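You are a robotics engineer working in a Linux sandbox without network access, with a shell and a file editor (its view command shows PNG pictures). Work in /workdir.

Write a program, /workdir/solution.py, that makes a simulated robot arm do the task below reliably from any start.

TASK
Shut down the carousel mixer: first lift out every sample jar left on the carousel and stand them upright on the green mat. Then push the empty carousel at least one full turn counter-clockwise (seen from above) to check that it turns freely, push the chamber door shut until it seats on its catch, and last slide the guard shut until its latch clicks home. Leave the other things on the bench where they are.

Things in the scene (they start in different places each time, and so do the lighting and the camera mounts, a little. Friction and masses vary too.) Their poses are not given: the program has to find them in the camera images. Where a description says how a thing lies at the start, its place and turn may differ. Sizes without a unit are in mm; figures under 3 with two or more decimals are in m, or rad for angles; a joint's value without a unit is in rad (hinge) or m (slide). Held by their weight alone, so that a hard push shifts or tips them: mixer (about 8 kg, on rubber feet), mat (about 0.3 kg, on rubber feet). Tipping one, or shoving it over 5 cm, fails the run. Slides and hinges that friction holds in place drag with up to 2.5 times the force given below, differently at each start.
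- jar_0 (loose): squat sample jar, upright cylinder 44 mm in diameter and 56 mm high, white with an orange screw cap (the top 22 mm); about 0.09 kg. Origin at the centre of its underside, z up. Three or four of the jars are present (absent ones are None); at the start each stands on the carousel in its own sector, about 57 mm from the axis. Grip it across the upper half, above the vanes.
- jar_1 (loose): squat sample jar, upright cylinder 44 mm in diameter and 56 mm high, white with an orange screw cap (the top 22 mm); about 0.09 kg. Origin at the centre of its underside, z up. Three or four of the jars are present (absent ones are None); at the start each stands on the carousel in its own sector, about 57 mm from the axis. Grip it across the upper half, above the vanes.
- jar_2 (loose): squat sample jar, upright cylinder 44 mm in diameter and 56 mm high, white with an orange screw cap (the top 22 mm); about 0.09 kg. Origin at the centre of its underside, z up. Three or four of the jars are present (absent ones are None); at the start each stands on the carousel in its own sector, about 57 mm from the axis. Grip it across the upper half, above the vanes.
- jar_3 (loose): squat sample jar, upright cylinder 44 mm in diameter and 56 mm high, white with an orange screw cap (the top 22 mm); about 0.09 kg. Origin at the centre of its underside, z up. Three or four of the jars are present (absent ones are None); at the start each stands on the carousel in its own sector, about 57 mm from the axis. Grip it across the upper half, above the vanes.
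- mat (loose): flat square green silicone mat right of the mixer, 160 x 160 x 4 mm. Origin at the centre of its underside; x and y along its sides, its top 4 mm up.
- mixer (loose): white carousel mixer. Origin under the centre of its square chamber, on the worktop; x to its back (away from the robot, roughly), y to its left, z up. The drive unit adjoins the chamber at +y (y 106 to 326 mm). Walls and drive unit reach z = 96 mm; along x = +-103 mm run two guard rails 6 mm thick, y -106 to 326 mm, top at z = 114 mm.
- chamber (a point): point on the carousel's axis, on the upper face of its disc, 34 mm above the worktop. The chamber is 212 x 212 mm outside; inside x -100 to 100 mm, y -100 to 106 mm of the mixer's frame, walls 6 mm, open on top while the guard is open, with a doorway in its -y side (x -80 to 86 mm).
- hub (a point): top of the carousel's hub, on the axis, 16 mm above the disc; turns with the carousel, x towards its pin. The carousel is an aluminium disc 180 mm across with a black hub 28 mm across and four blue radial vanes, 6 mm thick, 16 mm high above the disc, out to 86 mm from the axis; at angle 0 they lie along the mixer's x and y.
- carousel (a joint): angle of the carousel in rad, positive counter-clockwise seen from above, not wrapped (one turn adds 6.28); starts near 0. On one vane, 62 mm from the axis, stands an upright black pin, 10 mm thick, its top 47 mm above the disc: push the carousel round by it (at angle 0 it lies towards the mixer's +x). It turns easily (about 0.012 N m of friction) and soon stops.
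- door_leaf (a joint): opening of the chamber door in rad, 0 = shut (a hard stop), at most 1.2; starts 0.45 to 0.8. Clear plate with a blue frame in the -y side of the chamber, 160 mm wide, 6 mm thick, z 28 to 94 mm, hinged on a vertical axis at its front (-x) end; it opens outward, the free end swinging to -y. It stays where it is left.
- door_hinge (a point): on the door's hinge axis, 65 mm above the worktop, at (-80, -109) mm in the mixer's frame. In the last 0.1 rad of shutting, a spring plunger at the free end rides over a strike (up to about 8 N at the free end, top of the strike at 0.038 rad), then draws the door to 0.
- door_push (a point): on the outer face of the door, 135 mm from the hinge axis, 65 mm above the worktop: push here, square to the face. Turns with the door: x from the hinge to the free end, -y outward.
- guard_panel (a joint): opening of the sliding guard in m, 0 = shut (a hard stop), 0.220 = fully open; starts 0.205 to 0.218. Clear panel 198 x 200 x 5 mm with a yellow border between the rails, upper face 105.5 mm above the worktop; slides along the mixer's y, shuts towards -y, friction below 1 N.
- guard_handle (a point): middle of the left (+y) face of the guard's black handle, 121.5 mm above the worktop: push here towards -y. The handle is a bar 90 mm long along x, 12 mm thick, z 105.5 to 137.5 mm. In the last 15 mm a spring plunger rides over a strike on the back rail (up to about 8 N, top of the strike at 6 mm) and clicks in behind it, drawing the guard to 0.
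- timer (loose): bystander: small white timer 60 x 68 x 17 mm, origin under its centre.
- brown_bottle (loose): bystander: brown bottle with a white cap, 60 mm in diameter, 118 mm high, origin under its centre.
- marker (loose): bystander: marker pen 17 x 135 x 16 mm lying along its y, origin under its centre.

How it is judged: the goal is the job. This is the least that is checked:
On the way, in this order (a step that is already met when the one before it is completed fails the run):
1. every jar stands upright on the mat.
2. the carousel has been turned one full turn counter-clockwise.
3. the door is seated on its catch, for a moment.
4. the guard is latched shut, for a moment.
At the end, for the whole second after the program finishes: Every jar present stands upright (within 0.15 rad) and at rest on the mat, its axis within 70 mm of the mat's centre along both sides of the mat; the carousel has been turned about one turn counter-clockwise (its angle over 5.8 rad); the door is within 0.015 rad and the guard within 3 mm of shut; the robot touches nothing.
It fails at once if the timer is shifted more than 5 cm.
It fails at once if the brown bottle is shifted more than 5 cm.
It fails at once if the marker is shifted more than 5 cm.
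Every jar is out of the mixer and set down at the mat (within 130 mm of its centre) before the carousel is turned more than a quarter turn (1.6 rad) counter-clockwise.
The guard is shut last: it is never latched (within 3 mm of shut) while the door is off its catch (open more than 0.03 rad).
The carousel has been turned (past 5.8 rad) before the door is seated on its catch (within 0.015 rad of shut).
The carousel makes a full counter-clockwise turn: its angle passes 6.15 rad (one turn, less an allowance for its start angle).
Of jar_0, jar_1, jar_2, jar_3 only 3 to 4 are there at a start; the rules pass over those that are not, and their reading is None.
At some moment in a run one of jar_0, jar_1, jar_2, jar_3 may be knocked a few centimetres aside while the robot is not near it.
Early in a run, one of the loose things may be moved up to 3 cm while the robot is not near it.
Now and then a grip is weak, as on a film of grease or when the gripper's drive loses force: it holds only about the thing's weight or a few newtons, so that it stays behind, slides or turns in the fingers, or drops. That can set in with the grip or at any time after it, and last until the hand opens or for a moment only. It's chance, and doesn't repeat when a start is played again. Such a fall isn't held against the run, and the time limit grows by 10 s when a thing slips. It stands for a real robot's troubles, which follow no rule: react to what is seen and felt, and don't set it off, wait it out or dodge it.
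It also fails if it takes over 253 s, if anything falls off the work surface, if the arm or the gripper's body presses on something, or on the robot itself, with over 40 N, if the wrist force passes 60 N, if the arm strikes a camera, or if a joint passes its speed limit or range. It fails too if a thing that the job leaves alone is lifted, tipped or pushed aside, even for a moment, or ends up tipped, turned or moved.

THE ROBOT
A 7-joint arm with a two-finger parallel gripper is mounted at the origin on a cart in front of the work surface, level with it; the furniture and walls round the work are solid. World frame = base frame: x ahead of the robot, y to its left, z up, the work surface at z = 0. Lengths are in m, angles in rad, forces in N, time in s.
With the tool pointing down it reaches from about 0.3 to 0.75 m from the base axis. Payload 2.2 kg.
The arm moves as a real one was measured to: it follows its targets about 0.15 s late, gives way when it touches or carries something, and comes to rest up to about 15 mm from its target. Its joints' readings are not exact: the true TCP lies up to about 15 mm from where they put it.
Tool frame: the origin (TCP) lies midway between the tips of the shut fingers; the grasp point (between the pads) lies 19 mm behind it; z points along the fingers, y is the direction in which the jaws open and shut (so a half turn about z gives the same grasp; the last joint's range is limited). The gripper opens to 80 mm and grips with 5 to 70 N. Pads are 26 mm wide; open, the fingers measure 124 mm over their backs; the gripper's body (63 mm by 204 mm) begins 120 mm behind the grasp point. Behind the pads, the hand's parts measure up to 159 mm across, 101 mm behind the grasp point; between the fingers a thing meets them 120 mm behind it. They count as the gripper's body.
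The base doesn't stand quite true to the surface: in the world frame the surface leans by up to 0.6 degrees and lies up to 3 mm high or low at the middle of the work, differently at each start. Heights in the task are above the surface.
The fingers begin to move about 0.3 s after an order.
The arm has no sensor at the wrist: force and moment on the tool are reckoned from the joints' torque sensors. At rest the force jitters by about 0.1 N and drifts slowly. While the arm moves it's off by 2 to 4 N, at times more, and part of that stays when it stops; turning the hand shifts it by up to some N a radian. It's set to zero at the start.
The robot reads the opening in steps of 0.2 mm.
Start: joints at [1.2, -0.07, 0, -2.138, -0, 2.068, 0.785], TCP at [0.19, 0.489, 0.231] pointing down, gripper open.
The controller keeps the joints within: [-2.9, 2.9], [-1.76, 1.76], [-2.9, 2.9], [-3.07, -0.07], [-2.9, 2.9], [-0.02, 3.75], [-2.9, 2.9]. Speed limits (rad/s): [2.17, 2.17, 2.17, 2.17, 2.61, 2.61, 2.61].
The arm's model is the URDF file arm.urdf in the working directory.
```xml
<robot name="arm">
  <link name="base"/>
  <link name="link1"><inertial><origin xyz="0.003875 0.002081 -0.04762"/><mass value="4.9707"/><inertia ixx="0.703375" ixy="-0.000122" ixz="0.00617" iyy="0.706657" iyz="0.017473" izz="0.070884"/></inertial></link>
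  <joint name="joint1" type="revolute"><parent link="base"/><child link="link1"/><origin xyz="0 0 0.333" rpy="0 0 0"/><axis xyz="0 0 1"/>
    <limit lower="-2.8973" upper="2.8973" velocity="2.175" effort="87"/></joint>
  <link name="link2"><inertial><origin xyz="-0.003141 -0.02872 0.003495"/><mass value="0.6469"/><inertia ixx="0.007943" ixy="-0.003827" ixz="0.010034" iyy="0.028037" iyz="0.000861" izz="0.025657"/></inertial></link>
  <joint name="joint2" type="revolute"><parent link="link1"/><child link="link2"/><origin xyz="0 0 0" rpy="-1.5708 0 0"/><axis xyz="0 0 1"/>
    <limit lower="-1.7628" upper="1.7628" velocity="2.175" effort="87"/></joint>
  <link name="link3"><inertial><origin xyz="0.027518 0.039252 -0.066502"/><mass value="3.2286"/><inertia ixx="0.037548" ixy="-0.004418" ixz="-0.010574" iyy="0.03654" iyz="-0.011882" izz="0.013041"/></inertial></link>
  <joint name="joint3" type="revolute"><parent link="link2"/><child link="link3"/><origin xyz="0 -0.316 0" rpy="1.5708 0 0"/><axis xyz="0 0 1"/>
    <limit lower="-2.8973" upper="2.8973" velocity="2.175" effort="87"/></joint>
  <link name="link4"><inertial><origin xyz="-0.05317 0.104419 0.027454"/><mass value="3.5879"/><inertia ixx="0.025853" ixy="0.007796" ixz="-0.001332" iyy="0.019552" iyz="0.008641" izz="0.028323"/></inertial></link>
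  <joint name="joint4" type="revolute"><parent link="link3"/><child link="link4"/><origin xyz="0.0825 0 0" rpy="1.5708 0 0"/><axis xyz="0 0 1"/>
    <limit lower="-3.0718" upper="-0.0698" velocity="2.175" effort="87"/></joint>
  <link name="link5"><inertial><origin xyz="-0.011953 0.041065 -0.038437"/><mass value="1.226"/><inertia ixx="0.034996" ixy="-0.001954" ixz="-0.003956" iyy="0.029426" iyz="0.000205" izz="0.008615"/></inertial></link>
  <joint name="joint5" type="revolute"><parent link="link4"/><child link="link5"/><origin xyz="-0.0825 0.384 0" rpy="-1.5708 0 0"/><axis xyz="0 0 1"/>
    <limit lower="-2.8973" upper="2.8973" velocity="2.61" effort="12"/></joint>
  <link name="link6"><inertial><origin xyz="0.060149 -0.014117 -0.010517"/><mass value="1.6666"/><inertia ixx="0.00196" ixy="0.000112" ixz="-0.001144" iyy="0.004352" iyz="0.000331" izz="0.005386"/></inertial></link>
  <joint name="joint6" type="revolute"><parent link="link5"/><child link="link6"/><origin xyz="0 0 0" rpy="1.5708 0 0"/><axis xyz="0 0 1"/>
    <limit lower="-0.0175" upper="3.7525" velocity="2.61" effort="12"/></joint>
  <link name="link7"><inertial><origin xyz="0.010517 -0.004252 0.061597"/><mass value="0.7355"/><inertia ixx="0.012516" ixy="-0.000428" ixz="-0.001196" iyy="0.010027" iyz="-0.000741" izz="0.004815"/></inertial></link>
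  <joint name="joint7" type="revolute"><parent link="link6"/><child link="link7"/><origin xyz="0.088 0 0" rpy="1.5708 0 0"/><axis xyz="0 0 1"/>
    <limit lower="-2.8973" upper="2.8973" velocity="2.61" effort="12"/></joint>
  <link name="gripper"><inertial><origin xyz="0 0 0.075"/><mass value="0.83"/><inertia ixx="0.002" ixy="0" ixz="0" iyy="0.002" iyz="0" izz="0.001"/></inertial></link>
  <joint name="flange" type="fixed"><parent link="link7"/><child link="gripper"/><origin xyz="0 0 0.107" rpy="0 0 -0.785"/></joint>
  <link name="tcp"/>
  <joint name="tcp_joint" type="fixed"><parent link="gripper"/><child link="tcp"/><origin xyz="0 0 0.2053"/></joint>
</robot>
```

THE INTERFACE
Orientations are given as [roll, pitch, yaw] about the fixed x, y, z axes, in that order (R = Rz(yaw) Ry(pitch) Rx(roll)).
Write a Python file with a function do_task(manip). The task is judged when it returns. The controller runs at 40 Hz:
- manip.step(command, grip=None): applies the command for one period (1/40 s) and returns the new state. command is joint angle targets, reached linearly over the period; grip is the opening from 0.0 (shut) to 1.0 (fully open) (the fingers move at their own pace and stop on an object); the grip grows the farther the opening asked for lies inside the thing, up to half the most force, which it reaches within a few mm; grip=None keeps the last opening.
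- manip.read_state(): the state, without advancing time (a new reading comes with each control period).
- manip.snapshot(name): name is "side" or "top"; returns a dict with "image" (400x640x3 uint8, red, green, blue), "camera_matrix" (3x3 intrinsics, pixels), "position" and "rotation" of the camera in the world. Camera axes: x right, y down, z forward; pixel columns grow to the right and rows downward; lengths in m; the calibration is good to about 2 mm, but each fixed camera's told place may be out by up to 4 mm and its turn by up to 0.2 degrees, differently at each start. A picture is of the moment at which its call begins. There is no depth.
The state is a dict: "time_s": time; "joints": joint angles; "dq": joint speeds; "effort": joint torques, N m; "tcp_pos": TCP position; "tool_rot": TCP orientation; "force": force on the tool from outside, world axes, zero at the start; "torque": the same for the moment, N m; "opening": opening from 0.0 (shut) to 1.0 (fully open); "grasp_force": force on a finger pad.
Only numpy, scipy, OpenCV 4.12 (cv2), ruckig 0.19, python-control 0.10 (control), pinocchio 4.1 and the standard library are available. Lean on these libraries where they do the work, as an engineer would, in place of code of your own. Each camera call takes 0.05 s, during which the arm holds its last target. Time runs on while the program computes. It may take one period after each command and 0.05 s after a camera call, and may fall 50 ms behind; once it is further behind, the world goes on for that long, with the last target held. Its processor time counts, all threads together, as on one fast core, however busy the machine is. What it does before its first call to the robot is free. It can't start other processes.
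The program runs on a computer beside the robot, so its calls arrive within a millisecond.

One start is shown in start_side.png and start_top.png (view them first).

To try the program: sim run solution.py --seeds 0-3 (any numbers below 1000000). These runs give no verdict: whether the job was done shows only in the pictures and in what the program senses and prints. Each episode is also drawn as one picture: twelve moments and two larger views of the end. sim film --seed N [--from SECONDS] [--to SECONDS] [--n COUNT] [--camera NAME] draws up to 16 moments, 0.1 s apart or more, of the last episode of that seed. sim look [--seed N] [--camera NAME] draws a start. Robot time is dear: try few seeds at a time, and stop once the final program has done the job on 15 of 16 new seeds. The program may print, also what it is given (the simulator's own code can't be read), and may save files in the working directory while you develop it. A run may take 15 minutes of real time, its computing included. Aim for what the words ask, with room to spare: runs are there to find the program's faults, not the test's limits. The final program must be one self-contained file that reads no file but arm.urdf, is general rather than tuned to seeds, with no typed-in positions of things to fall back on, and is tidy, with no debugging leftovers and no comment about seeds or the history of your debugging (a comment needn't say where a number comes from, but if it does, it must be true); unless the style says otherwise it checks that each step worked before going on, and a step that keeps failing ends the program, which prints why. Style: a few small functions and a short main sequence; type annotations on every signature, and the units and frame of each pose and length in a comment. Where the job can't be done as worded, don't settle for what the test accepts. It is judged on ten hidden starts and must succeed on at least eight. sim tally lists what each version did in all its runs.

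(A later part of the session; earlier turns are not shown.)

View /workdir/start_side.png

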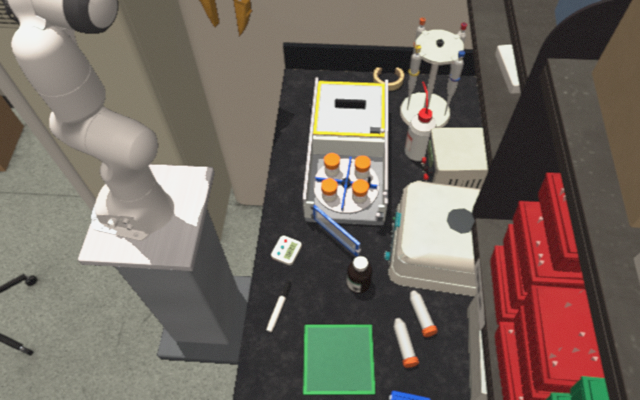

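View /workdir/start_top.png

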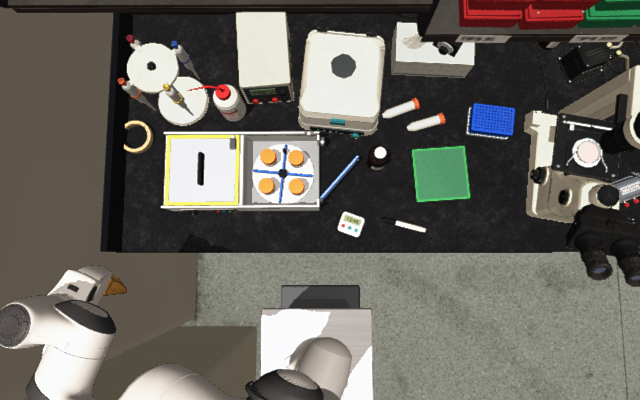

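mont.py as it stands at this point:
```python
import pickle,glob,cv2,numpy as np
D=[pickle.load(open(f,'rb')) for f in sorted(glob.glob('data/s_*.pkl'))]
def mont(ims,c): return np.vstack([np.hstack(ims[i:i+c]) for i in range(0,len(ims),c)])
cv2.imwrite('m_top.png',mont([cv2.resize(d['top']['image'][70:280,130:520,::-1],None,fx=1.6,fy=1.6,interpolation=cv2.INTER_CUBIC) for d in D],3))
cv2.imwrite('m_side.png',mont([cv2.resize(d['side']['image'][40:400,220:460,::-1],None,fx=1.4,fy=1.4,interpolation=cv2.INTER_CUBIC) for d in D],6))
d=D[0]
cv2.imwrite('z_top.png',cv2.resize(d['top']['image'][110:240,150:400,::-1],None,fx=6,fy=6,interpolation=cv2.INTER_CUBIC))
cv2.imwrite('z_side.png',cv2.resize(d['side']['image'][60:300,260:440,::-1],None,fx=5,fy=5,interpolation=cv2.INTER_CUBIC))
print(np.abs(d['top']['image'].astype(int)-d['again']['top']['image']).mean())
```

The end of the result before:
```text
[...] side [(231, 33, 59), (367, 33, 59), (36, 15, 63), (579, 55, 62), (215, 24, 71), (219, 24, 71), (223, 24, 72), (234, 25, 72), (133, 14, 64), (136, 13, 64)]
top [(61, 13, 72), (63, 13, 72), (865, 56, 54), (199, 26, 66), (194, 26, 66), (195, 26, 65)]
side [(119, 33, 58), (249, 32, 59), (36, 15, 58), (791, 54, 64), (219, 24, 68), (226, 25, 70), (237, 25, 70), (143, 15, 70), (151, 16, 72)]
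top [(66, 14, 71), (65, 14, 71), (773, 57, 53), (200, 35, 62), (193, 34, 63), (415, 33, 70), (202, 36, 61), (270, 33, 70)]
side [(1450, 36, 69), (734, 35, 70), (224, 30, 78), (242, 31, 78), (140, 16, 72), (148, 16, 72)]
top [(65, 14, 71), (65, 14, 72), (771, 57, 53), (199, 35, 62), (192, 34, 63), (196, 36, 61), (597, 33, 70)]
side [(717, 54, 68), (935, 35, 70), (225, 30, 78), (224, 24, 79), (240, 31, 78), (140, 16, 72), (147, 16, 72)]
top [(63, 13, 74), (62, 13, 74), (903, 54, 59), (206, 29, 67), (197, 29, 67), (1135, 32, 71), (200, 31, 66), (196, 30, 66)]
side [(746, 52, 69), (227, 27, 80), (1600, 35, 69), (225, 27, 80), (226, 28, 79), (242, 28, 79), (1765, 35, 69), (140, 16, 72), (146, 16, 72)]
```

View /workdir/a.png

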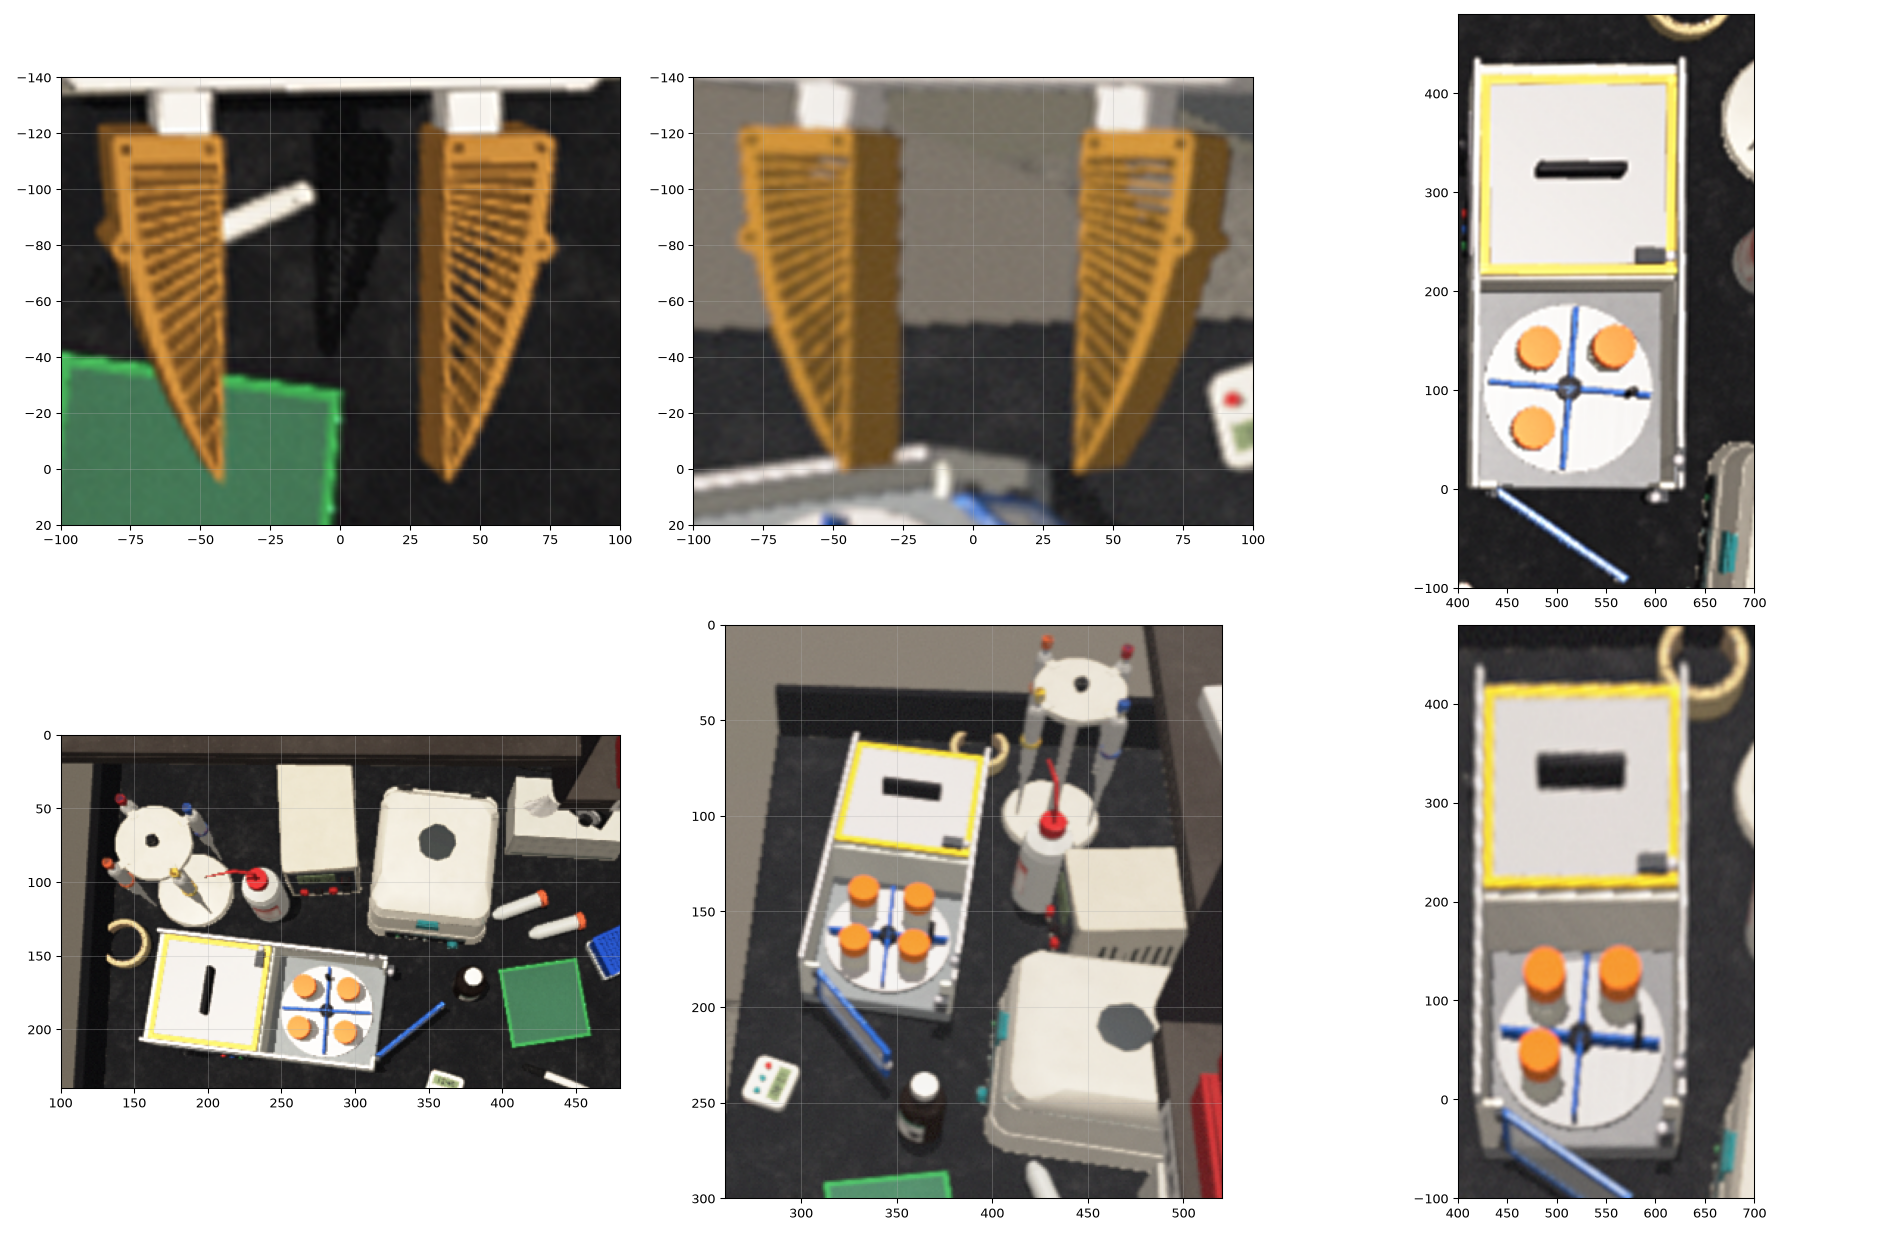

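```bash
cd /workdir; cat > solution.py <<'E'
"""Shut down the carousel mixer: jars to the mat, turn the carousel, shut the door and the guard.

Units are m, rad, N and s. "World" is the robot's base frame as the top camera sees it, with z
measured from the worktop; the side camera and the arm are both calibrated to it at the start.
"Mixer", "guard" and "mat" frames are those of the task, with z from the worktop too.
A planar pose is (x, y, yaw) in the world; a tool pose is a pin.SE3 of the TCP in the world.
"""
from collections import deque
from dataclasses import dataclass, replace
from itertools import product
from typing import Any, Callable

import cv2
import numpy as np
import pinocchio as pin
import ruckig
from scipy.ndimage import map_coordinates
from scipy.optimize import least_squares, minimize
from scipy.spatial.distance import cdist
from scipy.spatial.transform import Rotation

Array = np.ndarray
UP = np.array([0.0, 0.0, 1.0])

# Heights above the worktop, m.
MAT_Z, DISC_Z, VANE_Z, PIN_Z, DOOR_Z = 0.004, 0.034, 0.050, 0.081, 0.094
GUARD_Z, RAIL_Z, BOTTLE_Z = 0.1055, 0.114, 0.118
TRAVEL_Z = 0.175  # TCP height at which even a jar held by its rim clears the rails and the bottle
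# Sizes, m.
JAR_RADIUS, JAR_HEIGHT, CAP_HEIGHT = 0.022, 0.056, 0.022
PIN_ORBIT, MAT_HALF, DOOR_PUSH = 0.062, 0.080, 0.135
HINGE = np.array([-0.080, -0.109, 0.0])  # mixer frame
GUARD_OPEN = 0.212  # guard's middle from the carousel's axis at the start, along the mixer's y
MAX_OPENING, GRASP_DEPTH, PAD_HALF = 0.080, 0.019, 0.013
# A finger's wedge: distance behind the tip, thickness along the jaws, half width; m.
FINGER = np.array([[0.0, 0.002, 0.008], [0.02, 0.012, 0.011], [0.04, 0.021, 0.013],
                   [0.06, 0.028, 0.013], [0.08, 0.039, 0.013], [0.12, 0.039, 0.013]])
PARK = np.array([0.31, -0.10, 0.22])  # TCP place, world, that leaves both cameras a free view
PERIOD = 1 / 40  # s
ZOOM = 4  # silhouettes are drawn at this multiple of the cameras' resolution
TRIES = 3


class Failure(Exception):
    """A step cannot be done; the message says why."""


# ---------------------------------------------------------------- geometry

def turn(angle: float) -> Array:
    """Rotation matrix about z."""
    return pin.rpy.rpyToMatrix(0.0, 0.0, float(angle))


def wrap(angle: float, period: float = 2 * np.pi) -> float:
    """The equivalent angle nearest to zero."""
    return (angle + period / 2) % period - period / 2


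def bearing(vector: Array) -> float:
    """Angle of a vector's horizontal part from the x axis."""
    return float(np.arctan2(vector[1], vector[0]))


def to_world(frame: Array, points: Any) -> Array:
    """Points (m) of the frame with the given planar pose, in the world."""
    return np.asarray(points) @ turn(frame[2]).T + [frame[0], frame[1], 0.0]


def to_local(frame: Array, points: Array) -> Array:
    """World points (m) in the frame with the given planar pose."""
    return (points - [frame[0], frame[1], 0.0]) @ turn(frame[2])


def outline(half_x: float, half_y: float, z: float) -> Array:
    """Points round a rectangle centred on the z axis, m."""
    along, one = np.linspace(-0.92, 0.92, 30), np.ones(30)
    sides = np.vstack([np.c_[along, one], np.c_[along, -one], np.c_[one, along], np.c_[-one, along]])
    return np.c_[sides * [half_x, half_y], np.full(len(sides), z)]


def tool_pose(place: Array, yaw: float, tilt: float = 0.0, heading: float = 0.0) -> pin.SE3:
    """Tool pose at a world place: pointing down, turned by yaw, then tilted to point along heading."""
    lean = turn(heading) @ pin.rpy.rpyToMatrix(0.0, -tilt, 0.0)
    return pin.SE3(lean @ pin.rpy.rpyToMatrix(np.pi, 0.0, float(yaw)), np.array(place, float))


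def at_height(pose: pin.SE3, z: float) -> pin.SE3:
    """The tool pose moved vertically to the world height z."""
    return pin.SE3(pose.rotation, np.r_[pose.translation[:2], z])


def finger_points(opening: float, length: float) -> Array:
    """Edge points [finger, point, xyz] of the fingers' last `length` m, tool frame."""
    behind = np.linspace(0.0, length, 2 + int(length / 0.01))
    thick, half = (np.interp(behind, FINGER[:, 0], FINGER[:, i]) for i in (1, 2))
    return np.array([np.vstack([np.c_[edge * half, side * (opening / 2 + back * thick), -behind]
                                for edge, back in product((-1, 0, 1), (0, 1))]) for side in (-1, 1)])


# ---------------------------------------------------------------- cameras

@dataclass
class View:
    """One picture with its camera's calibration."""
    colour: dict[str, Array]  # per pixel, 0 to 1: how much it has of each colour
    matrix: Array
    position: Array  # world, m
    rotation: Array  # camera axes in the world

    def project(self, points: Array) -> Array:
        """Pixels (column, row) of world points."""
        rays = (points - self.position) @ self.rotation @ self.matrix.T
        return rays[..., :2] / rays[..., 2:]

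    def lift(self, pixels: Array, z: float) -> Array:
        """World points at height z that are seen at the pixels."""
        rays = np.insert(np.asarray(pixels, float), 2, 1.0, axis=-1)
        rays = rays @ np.linalg.inv(self.matrix).T @ self.rotation.T
        return self.position + rays * (z - self.position[2]) / rays[..., 2:]

    def sample(self, colour: str, points: Array) -> Array:
        """The colour's strength at world points; NaN outside the picture."""
        return map_coordinates(self.colour[colour], self.project(points).T[::-1], order=1, cval=np.nan)

    def corrected(self, change: Array) -> "View":
        """The view with its camera shifted by change[:3] and turned by change[3:], world axes."""
        return replace(self, position=self.position + change[:3],
                       rotation=pin.exp3(change[3:]) @ self.rotation)


def make_view(shot: dict[str, Any]) -> View:
    """Colour strengths of a snapshot, as ratios so that light and shade matter little."""
    red, green, blue = cv2.split(shot["image"].astype(np.float32))

    def excess(more: Array, less: Array, low: float, high: float) -> Array:
        return np.clip(((more - less) / (more + less + 30) - low) / (high - low), 0, 1)

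    warm = excess(red, blue, 0.10, 0.38)
    colour = {"orange": warm * excess(red, green, 0.0, 0.03),
              "yellow": excess(np.minimum(red, green), blue, 0.08, 0.50) * (green > 0.82 * red),
              "green": excess(green, np.maximum(red, blue), 0.03, 0.15),
              "blue": excess(blue, red, 0.05, 0.60),
              "white": np.minimum(np.minimum(red, green), blue) / 255,
              "bright": np.maximum(np.maximum(red, green), blue) / 255}
    return View(colour, np.array(shot["camera_matrix"]), np.array(shot["position"]),
                Rotation.from_euler("xyz", shot["rotation"]).as_matrix())


class Window:
    """An enlarged cut-out of a view round a world point, for comparing it with silhouettes."""

    def __init__(self, view: View, centre: Array, half: int) -> None:
        self.view, self.size = view, 2 * half * ZOOM
        self.corner = view.project(centre) - half

    def cut(self, image: Array) -> Array:
        """The part of a picture-sized array that lies in the window; 0 outside the picture."""
        warp = np.c_[np.eye(2) * ZOOM, -self.corner * ZOOM]
        return cv2.warpAffine(image.astype(np.float32), warp, (self.size, self.size))

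    def draw(self, solids: Any) -> Array:
        """Silhouette of convex solids, each given as world points."""
        mask = np.zeros((self.size, self.size), np.uint8)
        for points in solids:
            pixels = (self.view.project(points) - self.corner) * ZOOM * 16
            cv2.fillConvexPoly(mask, cv2.convexHull(pixels.astype(np.int32)), 1, shift=4)
        return mask


def climb(score: Callable[[Array], float], start: Any, steps: Any) -> tuple[Array, float]:
    """Local maximum of score near start, and its value; steps give each parameter's scale."""
    start, steps = np.array(start, float), np.array(steps)
    simplex = np.vstack([np.zeros(len(start)), np.eye(len(start))])
    best = minimize(lambda x: -score(start + x * steps), simplex[0], method="Nelder-Mead",
                    options={"initial_simplex": simplex, "xatol": 0.03, "fatol": 1e-3})
    return start + best.x * steps, -best.fun


# ---------------------------------------------------------------- finding things

@dataclass
class Jar:
    cap: Array  # middle of the cap, world, m
    axis: Array  # unit vector from the base to the cap, world

    @property
    def upright(self) -> bool:
        return bool(self.axis[2] > 0.5)

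    @property
    def middle(self) -> Array:
        return self.cap - self.axis * (JAR_HEIGHT - CAP_HEIGHT) / 2


@dataclass
class Scene:
    mixer: Array  # planar pose
    mat: Array  # planar pose
    guard: float  # opening, m
    door: float  # opening, rad
    carousel: float  # angle of the pin in the mixer frame, -pi to pi
    bottles: list[Array]  # bottle caps, world, m
    jars: list[Jar]


def rough_square(view: View, colour: str, z: float, side: float) -> Array:
    """Rough planar pose of the patch of that colour that is a square of the given side, m."""
    mask = cv2.morphologyEx((view.colour[colour] > 0.4).astype(np.uint8), cv2.MORPH_CLOSE, np.ones((3, 3)))
    contours = cv2.findContours(mask, cv2.RETR_EXTERNAL, cv2.CHAIN_APPROX_SIMPLE)[0]
    boxes = [cv2.minAreaRect(view.lift(c[:, 0], z)[:, :2].astype(np.float32)) for c in contours]
    boxes = [box for box in boxes if np.allclose(box[1], side, rtol=0.2)]
    if not boxes:
        raise Failure(f"no {colour} square of {side * 1000:.0f} mm in sight")
    centre, _, degrees = min(boxes, key=lambda box: np.abs(np.subtract(box[1], side)).sum())
    return np.r_[centre, wrap(np.radians(degrees), np.pi / 2)]


def fit_guard(view: View, start: Array) -> Array:
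    """Planar pose of the guard, from its yellow border."""
    border = np.vstack([outline(0.094 + d, 0.095 + d, GUARD_Z) for d in (-0.003, 0.0, 0.003)])
    return climb(lambda pose: np.nanmean(view.sample("yellow", to_world(pose, border))),
                 start, [0.003, 0.003, 0.02])[0]


def fit_mat(view: View, start: Array) -> Array:
    """Planar pose of the mat, from its edges."""
    inside, outside = (outline(MAT_HALF + d, MAT_HALF + d, MAT_Z) for d in (-0.002, 0.002))
    return climb(lambda pose: np.nanmean(view.sample("green", to_world(pose, inside))
                                         - view.sample("green", to_world(pose, outside))),
                 start, [0.003, 0.003, 0.02])[0]


def fit_vanes(views: list[View], near: Array) -> Array:
    """Planar pose of the carousel, its yaw up to quarter turns, with its axis near a world point."""
    arm = np.array([[r, 0.0, z] for r in np.linspace(0.02, 0.084, 17) for z in (0.038, 0.042, 0.046)])
    cross = np.vstack([arm @ turn(k * np.pi / 2) for k in range(4)])

    def score(pose: Array) -> float:
        return sum(np.nanmean(view.sample("blue", to_world(pose, cross))) for view in views)

    starts = product(near[0] + np.array([-0.004, 0, 0.004]), near[1] + np.arange(-0.012, 0.013, 0.004),
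                     np.arange(0, np.pi / 2, 0.08))
    return climb(score, max(starts, key=score), [0.002, 0.002, 0.03])[0]


def find_pin(views: list[View], vanes: Array) -> float:
    """World yaw of the vane that carries the black pin."""
    stem = np.array([[PIN_ORBIT, 0.0, z] for z in np.linspace(VANE_Z + 0.008, PIN_Z - 0.002, 6)])
    return min(vanes[2] + np.arange(4) * np.pi / 2, key=lambda yaw: sum(
        view.sample("bright", to_world(np.r_[vanes[:2], yaw], stem)).mean() for view in views))


def door_frame(mixer: Array, angle: float) -> Array:
    """Planar pose of the door at an opening: origin on the hinge, x to the free end, -y outward."""
    return np.r_[to_world(mixer, HINGE)[:2], mixer[2] - angle]


def find_door(views: list[View], mixer: Array) -> float:
    """The door's opening, from the upper and lower bars of its blue frame."""
    bars = np.array([[x, 0.0, z] for x in np.linspace(0.04, 0.155, 30) for z in (0.031, 0.089, 0.092)])
    angles = np.arange(-0.05, 1.25, 0.003)
    points = np.vstack([to_world(door_frame(mixer, angle), bars) for angle in angles])
    score = sum(view.sample("blue", points).reshape(len(angles), -1).mean(axis=1) for view in views)
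    if np.nanmax(score) < 0.2:
        raise Failure("the door is not in sight")
    return float(angles[np.nanargmax(score)])


def find_bottles(views: list[View]) -> list[Array]:
    """World places of small white discs that both cameras see at the height of the bottle's cap."""
    top, side = views
    _, _, stats, centres = cv2.connectedComponentsWithStats((top.colour["white"] > 0.55).astype(np.uint8))
    spots = top.lift(centres[(stats[:, 4] > 60) & (stats[:, 2:4].max(axis=1) < 20)], BOTTLE_Z)
    return list(spots[side.sample("white", spots) > 0.55])


def cylinder(jar: Jar, start: float, stop: float) -> Array:
    """World points on the rims of a length of the jar, given along its axis from the cap's middle, m."""
    across = np.array([1.0, 0.0, 0.0]) if jar.upright else np.array([-jar.axis[1], jar.axis[0], 0.0])
    other = np.array([0.0, 1.0, 0.0]) if jar.upright else UP
    angles = np.linspace(0, 2 * np.pi, 20, endpoint=False)
    rim = jar.cap + JAR_RADIUS * (np.outer(np.cos(angles), across) + np.outer(np.sin(angles), other))
    return np.vstack([rim + start * jar.axis, rim + stop * jar.axis])


def cap_mask(window: Window, jar: Jar) -> Array:
    """Where the jar's cap would show in the window."""
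    mask = window.draw([cylinder(jar, -CAP_HEIGHT / 2, CAP_HEIGHT / 2)])
    if jar.axis @ (window.view.position - jar.cap) < 0:
        mask[window.draw([cylinder(jar, CAP_HEIGHT / 2 - JAR_HEIGHT, -CAP_HEIGHT / 2)]) > 0] = 0
    return mask


def in_chamber(mixer: Array, place: Array) -> bool:
    """Whether a world place lies over the chamber."""
    return bool(np.abs(to_local(mixer, place)[:2]).max() < 0.106)


def fit_jar(views: list[View], pixel: Array, mixer: Array) -> Jar:
    """The standing or lying jar that best explains the cap seen at a pixel of the top view."""
    floor = DISC_Z if in_chamber(mixer, views[0].lift(pixel, PIN_Z)) else MAT_Z / 2
    standing, lying = (views[0].lift(pixel, floor + z) for z in (JAR_HEIGHT - CAP_HEIGHT / 2, JAR_RADIUS))
    windows = [Window(view, standing, 24) for view in views]
    votes = [window.cut(2 * window.view.colour["orange"] - 1) for window in windows]

    def jar_of(x: Array) -> Jar:
        return Jar(x[:3], UP if len(x) == 3 else turn(x[3])[:, 0])

    def score(x: Array) -> float:
        """Orange covered less other colours covered, in hundreds of pixels, less a cost of floating."""
        cover = sum(vote[cap_mask(window, jar_of(x)) > 0].sum() for window, vote in zip(windows, votes))
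        return cover / (100 * ZOOM ** 2) - 4 * abs(x[2] - (standing if len(x) == 3 else lying)[2])

    headings = sorted((np.r_[lying, yaw] for yaw in np.arange(12) * np.pi / 6), key=score)
    fits = [climb(score, standing, [0.003] * 3)]
    if fits[0][1] < 1.5 * score(headings[-1]):
        fits += [climb(score, start, [0.003] * 3 + [0.2]) for start in headings[-4:]]
    return jar_of(max(fits, key=lambda fit: fit[1])[0])


def find_jars(views: list[View], mixer: Array, ignored: Array) -> list[Jar]:
    """All jars, from the broad orange patches of the top view outside the ignored pixels."""
    mask = ((views[0].colour["orange"] > 0.5) & ~ignored).astype(np.uint8)
    jars: list[Jar] = []
    while len(jars) < 4:
        depth = cv2.GaussianBlur(cv2.distanceTransform(mask, cv2.DIST_L2, 5), (3, 3), 0)
        _, deepest, _, pixel = cv2.minMaxLoc(depth)
        if deepest < 2.8:
            break
        jars.append(fit_jar(views, np.array(pixel), mixer))
        cap = views[0].project(cylinder(jars[-1], -CAP_HEIGHT / 2, CAP_HEIGHT / 2))
        cv2.fillConvexPoly(mask, cv2.convexHull(np.round(cap).astype(np.int32)), 0)
        cv2.circle(mask, pixel, 4, 0, -1)
    return jars


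class Eyes:
    """Both cameras, brought into agreement on the mixer and the mat."""

    def __init__(self, manip: Any) -> None:
        self.manip, self.side_change = manip, np.zeros(6)
        top, side = self.views()
        guard = fit_guard(top, rough_square(top, "yellow", GUARD_Z, 0.2))
        mat = fit_mat(top, rough_square(top, "green", MAT_Z, 2 * MAT_HALF))
        axis = to_world(guard, [0.0, -GUARD_OPEN, 0.0])
        vanes = fit_vanes([top], axis)
        seen = [[*fit_guard(side, guard)[:2], GUARD_Z], [*fit_vanes([side], axis)[:2], 0.042],
                [*fit_mat(side, mat)[:2], MAT_Z]]
        pixels = side.project(np.array(seen))
        points = np.array([[*guard[:2], GUARD_Z], [*vanes[:2], 0.042], [*mat[:2], MAT_Z]])
        self.side_change = least_squares(lambda x: np.r_[
            (side.corrected(x).project(points) - pixels).ravel() / 0.3, x / 0.005], np.zeros(6)).x
        self.mixer = np.r_[vanes[:2], guard[2]]
        # Orange things outside the chamber at the start are not jars, nor is the parked hand.
        places = top.lift(np.indices(top.colour["orange"].shape)[::-1].transpose(1, 2, 0), PIN_Z)
        outside = np.abs(to_local(self.mixer, places)[..., :2]).max(axis=-1) > 0.1
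        others = cv2.dilate(((top.colour["orange"] > 0.4) & outside).astype(np.uint8), np.ones((3, 3)))
        self.ignored = (others > 0) | (places[..., 0] < PARK[0] + 0.02) | (np.hypot(*places.T[:2]).T > 0.85)

    def views(self) -> list[View]:
        """Fresh top and side views."""
        top, side = self.manip.snapshot("top"), self.manip.snapshot("side")
        return [make_view(top), make_view(side).corrected(self.side_change)]

    def survey(self) -> Scene:
        """Where everything is now; the arm must be out of the way."""
        top, _ = views = self.views()
        guard = fit_guard(top, rough_square(top, "yellow", GUARD_Z, 0.2))
        is_open = to_local(self.mixer, np.r_[guard[:2], 0.0])[1] > GUARD_OPEN - 0.04
        vanes = self.mixer
        if is_open:
            vanes = fit_vanes(views, to_world(guard, [0.0, -GUARD_OPEN, 0.0]))
            self.mixer = np.r_[vanes[:2], (guard[2] + bearing(guard - vanes) - np.pi / 2) / 2]
        return Scene(mixer=self.mixer, mat=fit_mat(top, rough_square(top, "green", MAT_Z, 2 * MAT_HALF)),
                     guard=to_local(self.mixer, np.r_[guard[:2], 0.0])[1], door=find_door(views, self.mixer),
                     carousel=wrap(find_pin(views, vanes) - self.mixer[2]),
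                     bottles=find_bottles(views), jars=find_jars(views, self.mixer, self.ignored))


def find_tcp(view: View, background: View, pose: pin.SE3) -> Array:
    """Pixel of the true TCP, from the tips of the open fingers expected at a tool pose."""
    window, reach = Window(view, pose.translation, 48), 12 * ZOOM
    fingers, tips = (window.draw(finger_points(MAX_OPENING, length) @ pose.rotation.T + pose.translation)
                     for length in (0.08, 0.035))
    template = cv2.dilate(tips, np.ones((5 * ZOOM + 1,) * 2)) * (2 * fingers.astype(np.float32) - 1)
    usable = cv2.dilate(background.colour["orange"], np.ones((3, 3))) < 0.3
    match = cv2.matchTemplate(window.cut((2 * view.colour["orange"] - 1) * usable),
                              template[reach:-reach, reach:-reach], cv2.TM_CCORR)
    _, best, _, shift = cv2.minMaxLoc(match)
    if best < 0.5 * np.abs(template).sum():
        raise Failure("the fingertips are not in sight")
    return view.project(pose.translation) + (np.array(shift) - reach) / ZOOM
E
cat > tv.py <<'E'
import pickle,glob,time,sys
from solution import *
class Fake:
    def __init__(s,d): s.d=d
    def snapshot(s,n): return s.d[n]
def overlay(d,views,sc):
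    out=[]
    for v,n,roi in zip(views,('top','side'),((140,100,500,260),(260,40,440,400))):
        x0,y0,x1,y1=roi;k=3 if n=='top' else 4/3
        im=cv2.resize(d[n]['image'][y0:y1,x0:x1,::-1],None,fx=k,fy=k,interpolation=cv2.INTER_CUBIC)
        def pts(P,c):
            for u in (v.project(np.array(P))-[x0-.5,y0-.5])*k-.5: cv2.circle(im,tuple(np.round(u).astype(int).tolist()),1,c,-1)
        pts(to_world(sc.mat,outline(.08,.08,.004))[::3],(0,0,255));pts(to_world(sc.mixer,outline(.094,.095,GUARD_Z)+[0,sc.guard,0])[::3],(255,0,0))
        pts(to_world(door_frame(sc.mixer,sc.door),[[x,0,.094] for x in np.linspace(0,.16,9)]),(0,0,255))
        pts(to_world(sc.mixer+[0,0,sc.carousel],[[0,0,.05],[.062,0,.081]]),(0,255,0))
        for j in sc.jars: pts(cylinder(j,-.045,.011)[20:],(255,0,0));pts([j.cap-j.axis*.045],(0,0,255))
        if sc.bottles: pts(sc.bottles,(0,0,255))
        out.append(im)
    return np.hstack(out)
if __name__=='__main__':
  ims=[]
  for f in sorted(glob.glob('data/s_*.pkl')):
    d=pickle.load(open(f,'rb'));t=time.process_time();e=Eyes(Fake(d));t1=time.process_time();sc=e.survey();t2=time.process_time()
    print(f'{t1-t:.2f} {t2-t1:.2f}',np.round(e.side_change*1e3,1),np.round(sc.mixer,3),np.round(sc.mat,3),'g %.4f d %.3f c %.3f'%(sc.guard,sc.door,sc.carousel),np.round(sc.bottles,3).tolist())
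    print('    ',[(round(np.hypot(*(j.cap[:2]-sc.mixer[:2]))*1e3),round(j.cap[2]*1e3,1),j.upright) for j in sc.jars])
    ims.append(overlay(d,e.views(),sc))
  cv2.imwrite('a.png',np.vstack([ims[i] for i in (1,2,8,10)]))
  d=pickle.load(open(sorted(glob.glob('data/s_*.pkl'))[0],'rb'));T,S=Eyes(Fake(d)).views()
  for name,a,b in(('knob',(356,73),(470,211)),('lid front',(350,118),(412,218)),('pipette',(177,93),(424,36)),('wash',(233,98),(431,104))):
    print(name,least_squares(lambda p:np.r_[T.project(p)-a,S.project(p)-b],[.6,0,.1]).x.round(3))
E
python tv.py
```

View /workdir/a.png

```text
0.65 0.32 [ 1.   6.9 -9.4 -2.5 -1.1 -4.6] [ 0.523  0.131 -0.119] [ 0.549 -0.299  0.157] g 0.2135 d 0.757 c 0.061 [[0.577, -0.147, 0.118]]
     [(57, np.float64(79.9), True), (57, np.float64(80.7), True), (61, np.float64(79.7), True), (61, np.float64(80.4), True)]
0.39 0.20 [ 1.9 -3.6  1.2 -1.5 -1.2  1.4] [ 0.52   0.044 -0.102] [ 0.53  -0.405  0.027] g 0.2067 d 0.736 c 0.022 [[0.615, -0.18, 0.118]]
     [(60, np.float64(77.5), True), (59, np.float64(78.9), True), (60, np.float64(78.0), True)]
0.25 0.21 [-0.8 -1.3  0.8  0.6  0.6  1.2] [ 0.522  0.107 -0.004] [ 0.543 -0.315 -0.043] g 0.2107 d 0.634 c -0.080 [[0.587, -0.158, 0.118]]
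     [(53, np.float64(79.6), True), (56, np.float64(79.8), True), (62, np.float64(78.8), True)]
0.26 0.35 [-1.1 -9.9 12.4  2.8  1.9  0.9] [0.515 0.129 0.067] [ 0.531 -0.352  0.126] g 0.2147 d 0.610 c -0.037 [[0.588, -0.194, 0.118]]
     [(57, np.float64(75.3), True), (58, np.float64(73.9), True), (57, np.float64(73.1), True)]
0.18 0.21 [ -3.2   8.8 -10.6  -0.6   4.2  -7.7] [ 0.515  0.101 -0.109] [ 0.508 -0.331  0.201] g 0.2147 d 0.586 c 0.019 [[0.6, -0.175, 0.118]]
     [(56, np.float64(80.0), True), (60, np.float64(81.4), True), (55, np.float64(79.6), True)]
0.19 0.25 [-0.2  4.4 -6.7 -2.3 -0.7  3.5] [ 0.546  0.141 -0.044] [ 0.561 -0.29  -0.224] g 0.2139 d 0.682 c 0.097 [[0.593, -0.147, 0.118]]
     [(53, np.float64(80.4), True), (57, np.float64(79.7), True), (57, np.float64(79.4), True), (56, np.float64(80.2), True)]
0.21 0.22 [-0.3  5.8 -8.2 -1.3  1.3 -3.8] [ 0.517  0.081 -0.065] [ 0.506 -0.414  0.08 ] g 0.2091 d 0.610 c -0.090 [[0.564, -0.209, 0.118]]
     [(53, np.float64(78.3), True), (55, np.float64(79.0), True), (60, np.float64(77.1), True)]
0.25 0.24 [ 1.5  2.3 -4.4 -1.  -1.8 -1. ] [ 0.512  0.127 -0.073] [ 0.545 -0.338 -0.1  ] g 0.2053 d 0.784 c -0.041 [[0.581, -0.173, 0.118]]
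     [(54, np.float64(79.5), True), (57, np.float64(78.8), True), (57, np.float64(79.6), True), (60, np.float64(79.1), True)]
0.32 0.27 [-0.7  9.3 -9.3  1.7  0.6  0.2] [0.508 0.155 0.037] [ 0.53  -0.352 -0.133] g 0.2101 d 0.562 c 0.073 [[0.582, -0.19, 0.118], [0.182, -0.203, 0.118]]
     [(54, np.float64(79.5), True), (53, np.float64(80.1), True), (56, np.float64(80.7), True), (58, np.float64(79.3), True)]
0.19 0.23 [ -4.5   0.7  -3.5  -0.7   5.6 -22.1] [0.508 0.064 0.032] [ 0.536 -0.394 -0.003] g 0.2157 d 0.787 c 0.042 [[0.638, -0.218, 0.118]]
     [(57, np.float64(79.2), True), (54, np.float64(80.8), True), (52, np.float64(78.1), True), (57, np.float64(80.1), True)]
0.19 0.24 [-1.1  0.4 -1.9 -0.7  1.4  3.9] [ 0.508  0.136 -0.112] [ 0.526 -0.295 -0.059] g 0.2043 d 0.790 c -0.072 [[0.543, -0.152, 0.118], [0.443, 0.043, 0.118]]
     [(59, np.float64(79.0), True), (58, np.float64(78.8), True), (57, np.float64(78.4), True), (53, np.float64(78.3), True)]
0.21 0.22 [ -3.    6.1  -9.8  -2.6   3.3 -10.2] [ 0.53   0.127 -0.093] [ 0.546 -0.306  0.161] g 0.2135 d 0.505 c 0.001 [[0.569, -0.152, 0.118]]
     [(56, np.float64(79.2), True), (60, np.float64(79.7), True), (52, np.float64(81.3), True)]
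knob [ 0.817 -0.079  0.16 ]
lid front [ 0.699 -0.067  0.102]
pipette [0.714 0.36  0.289]
wash [0.746 0.252 0.156]
```

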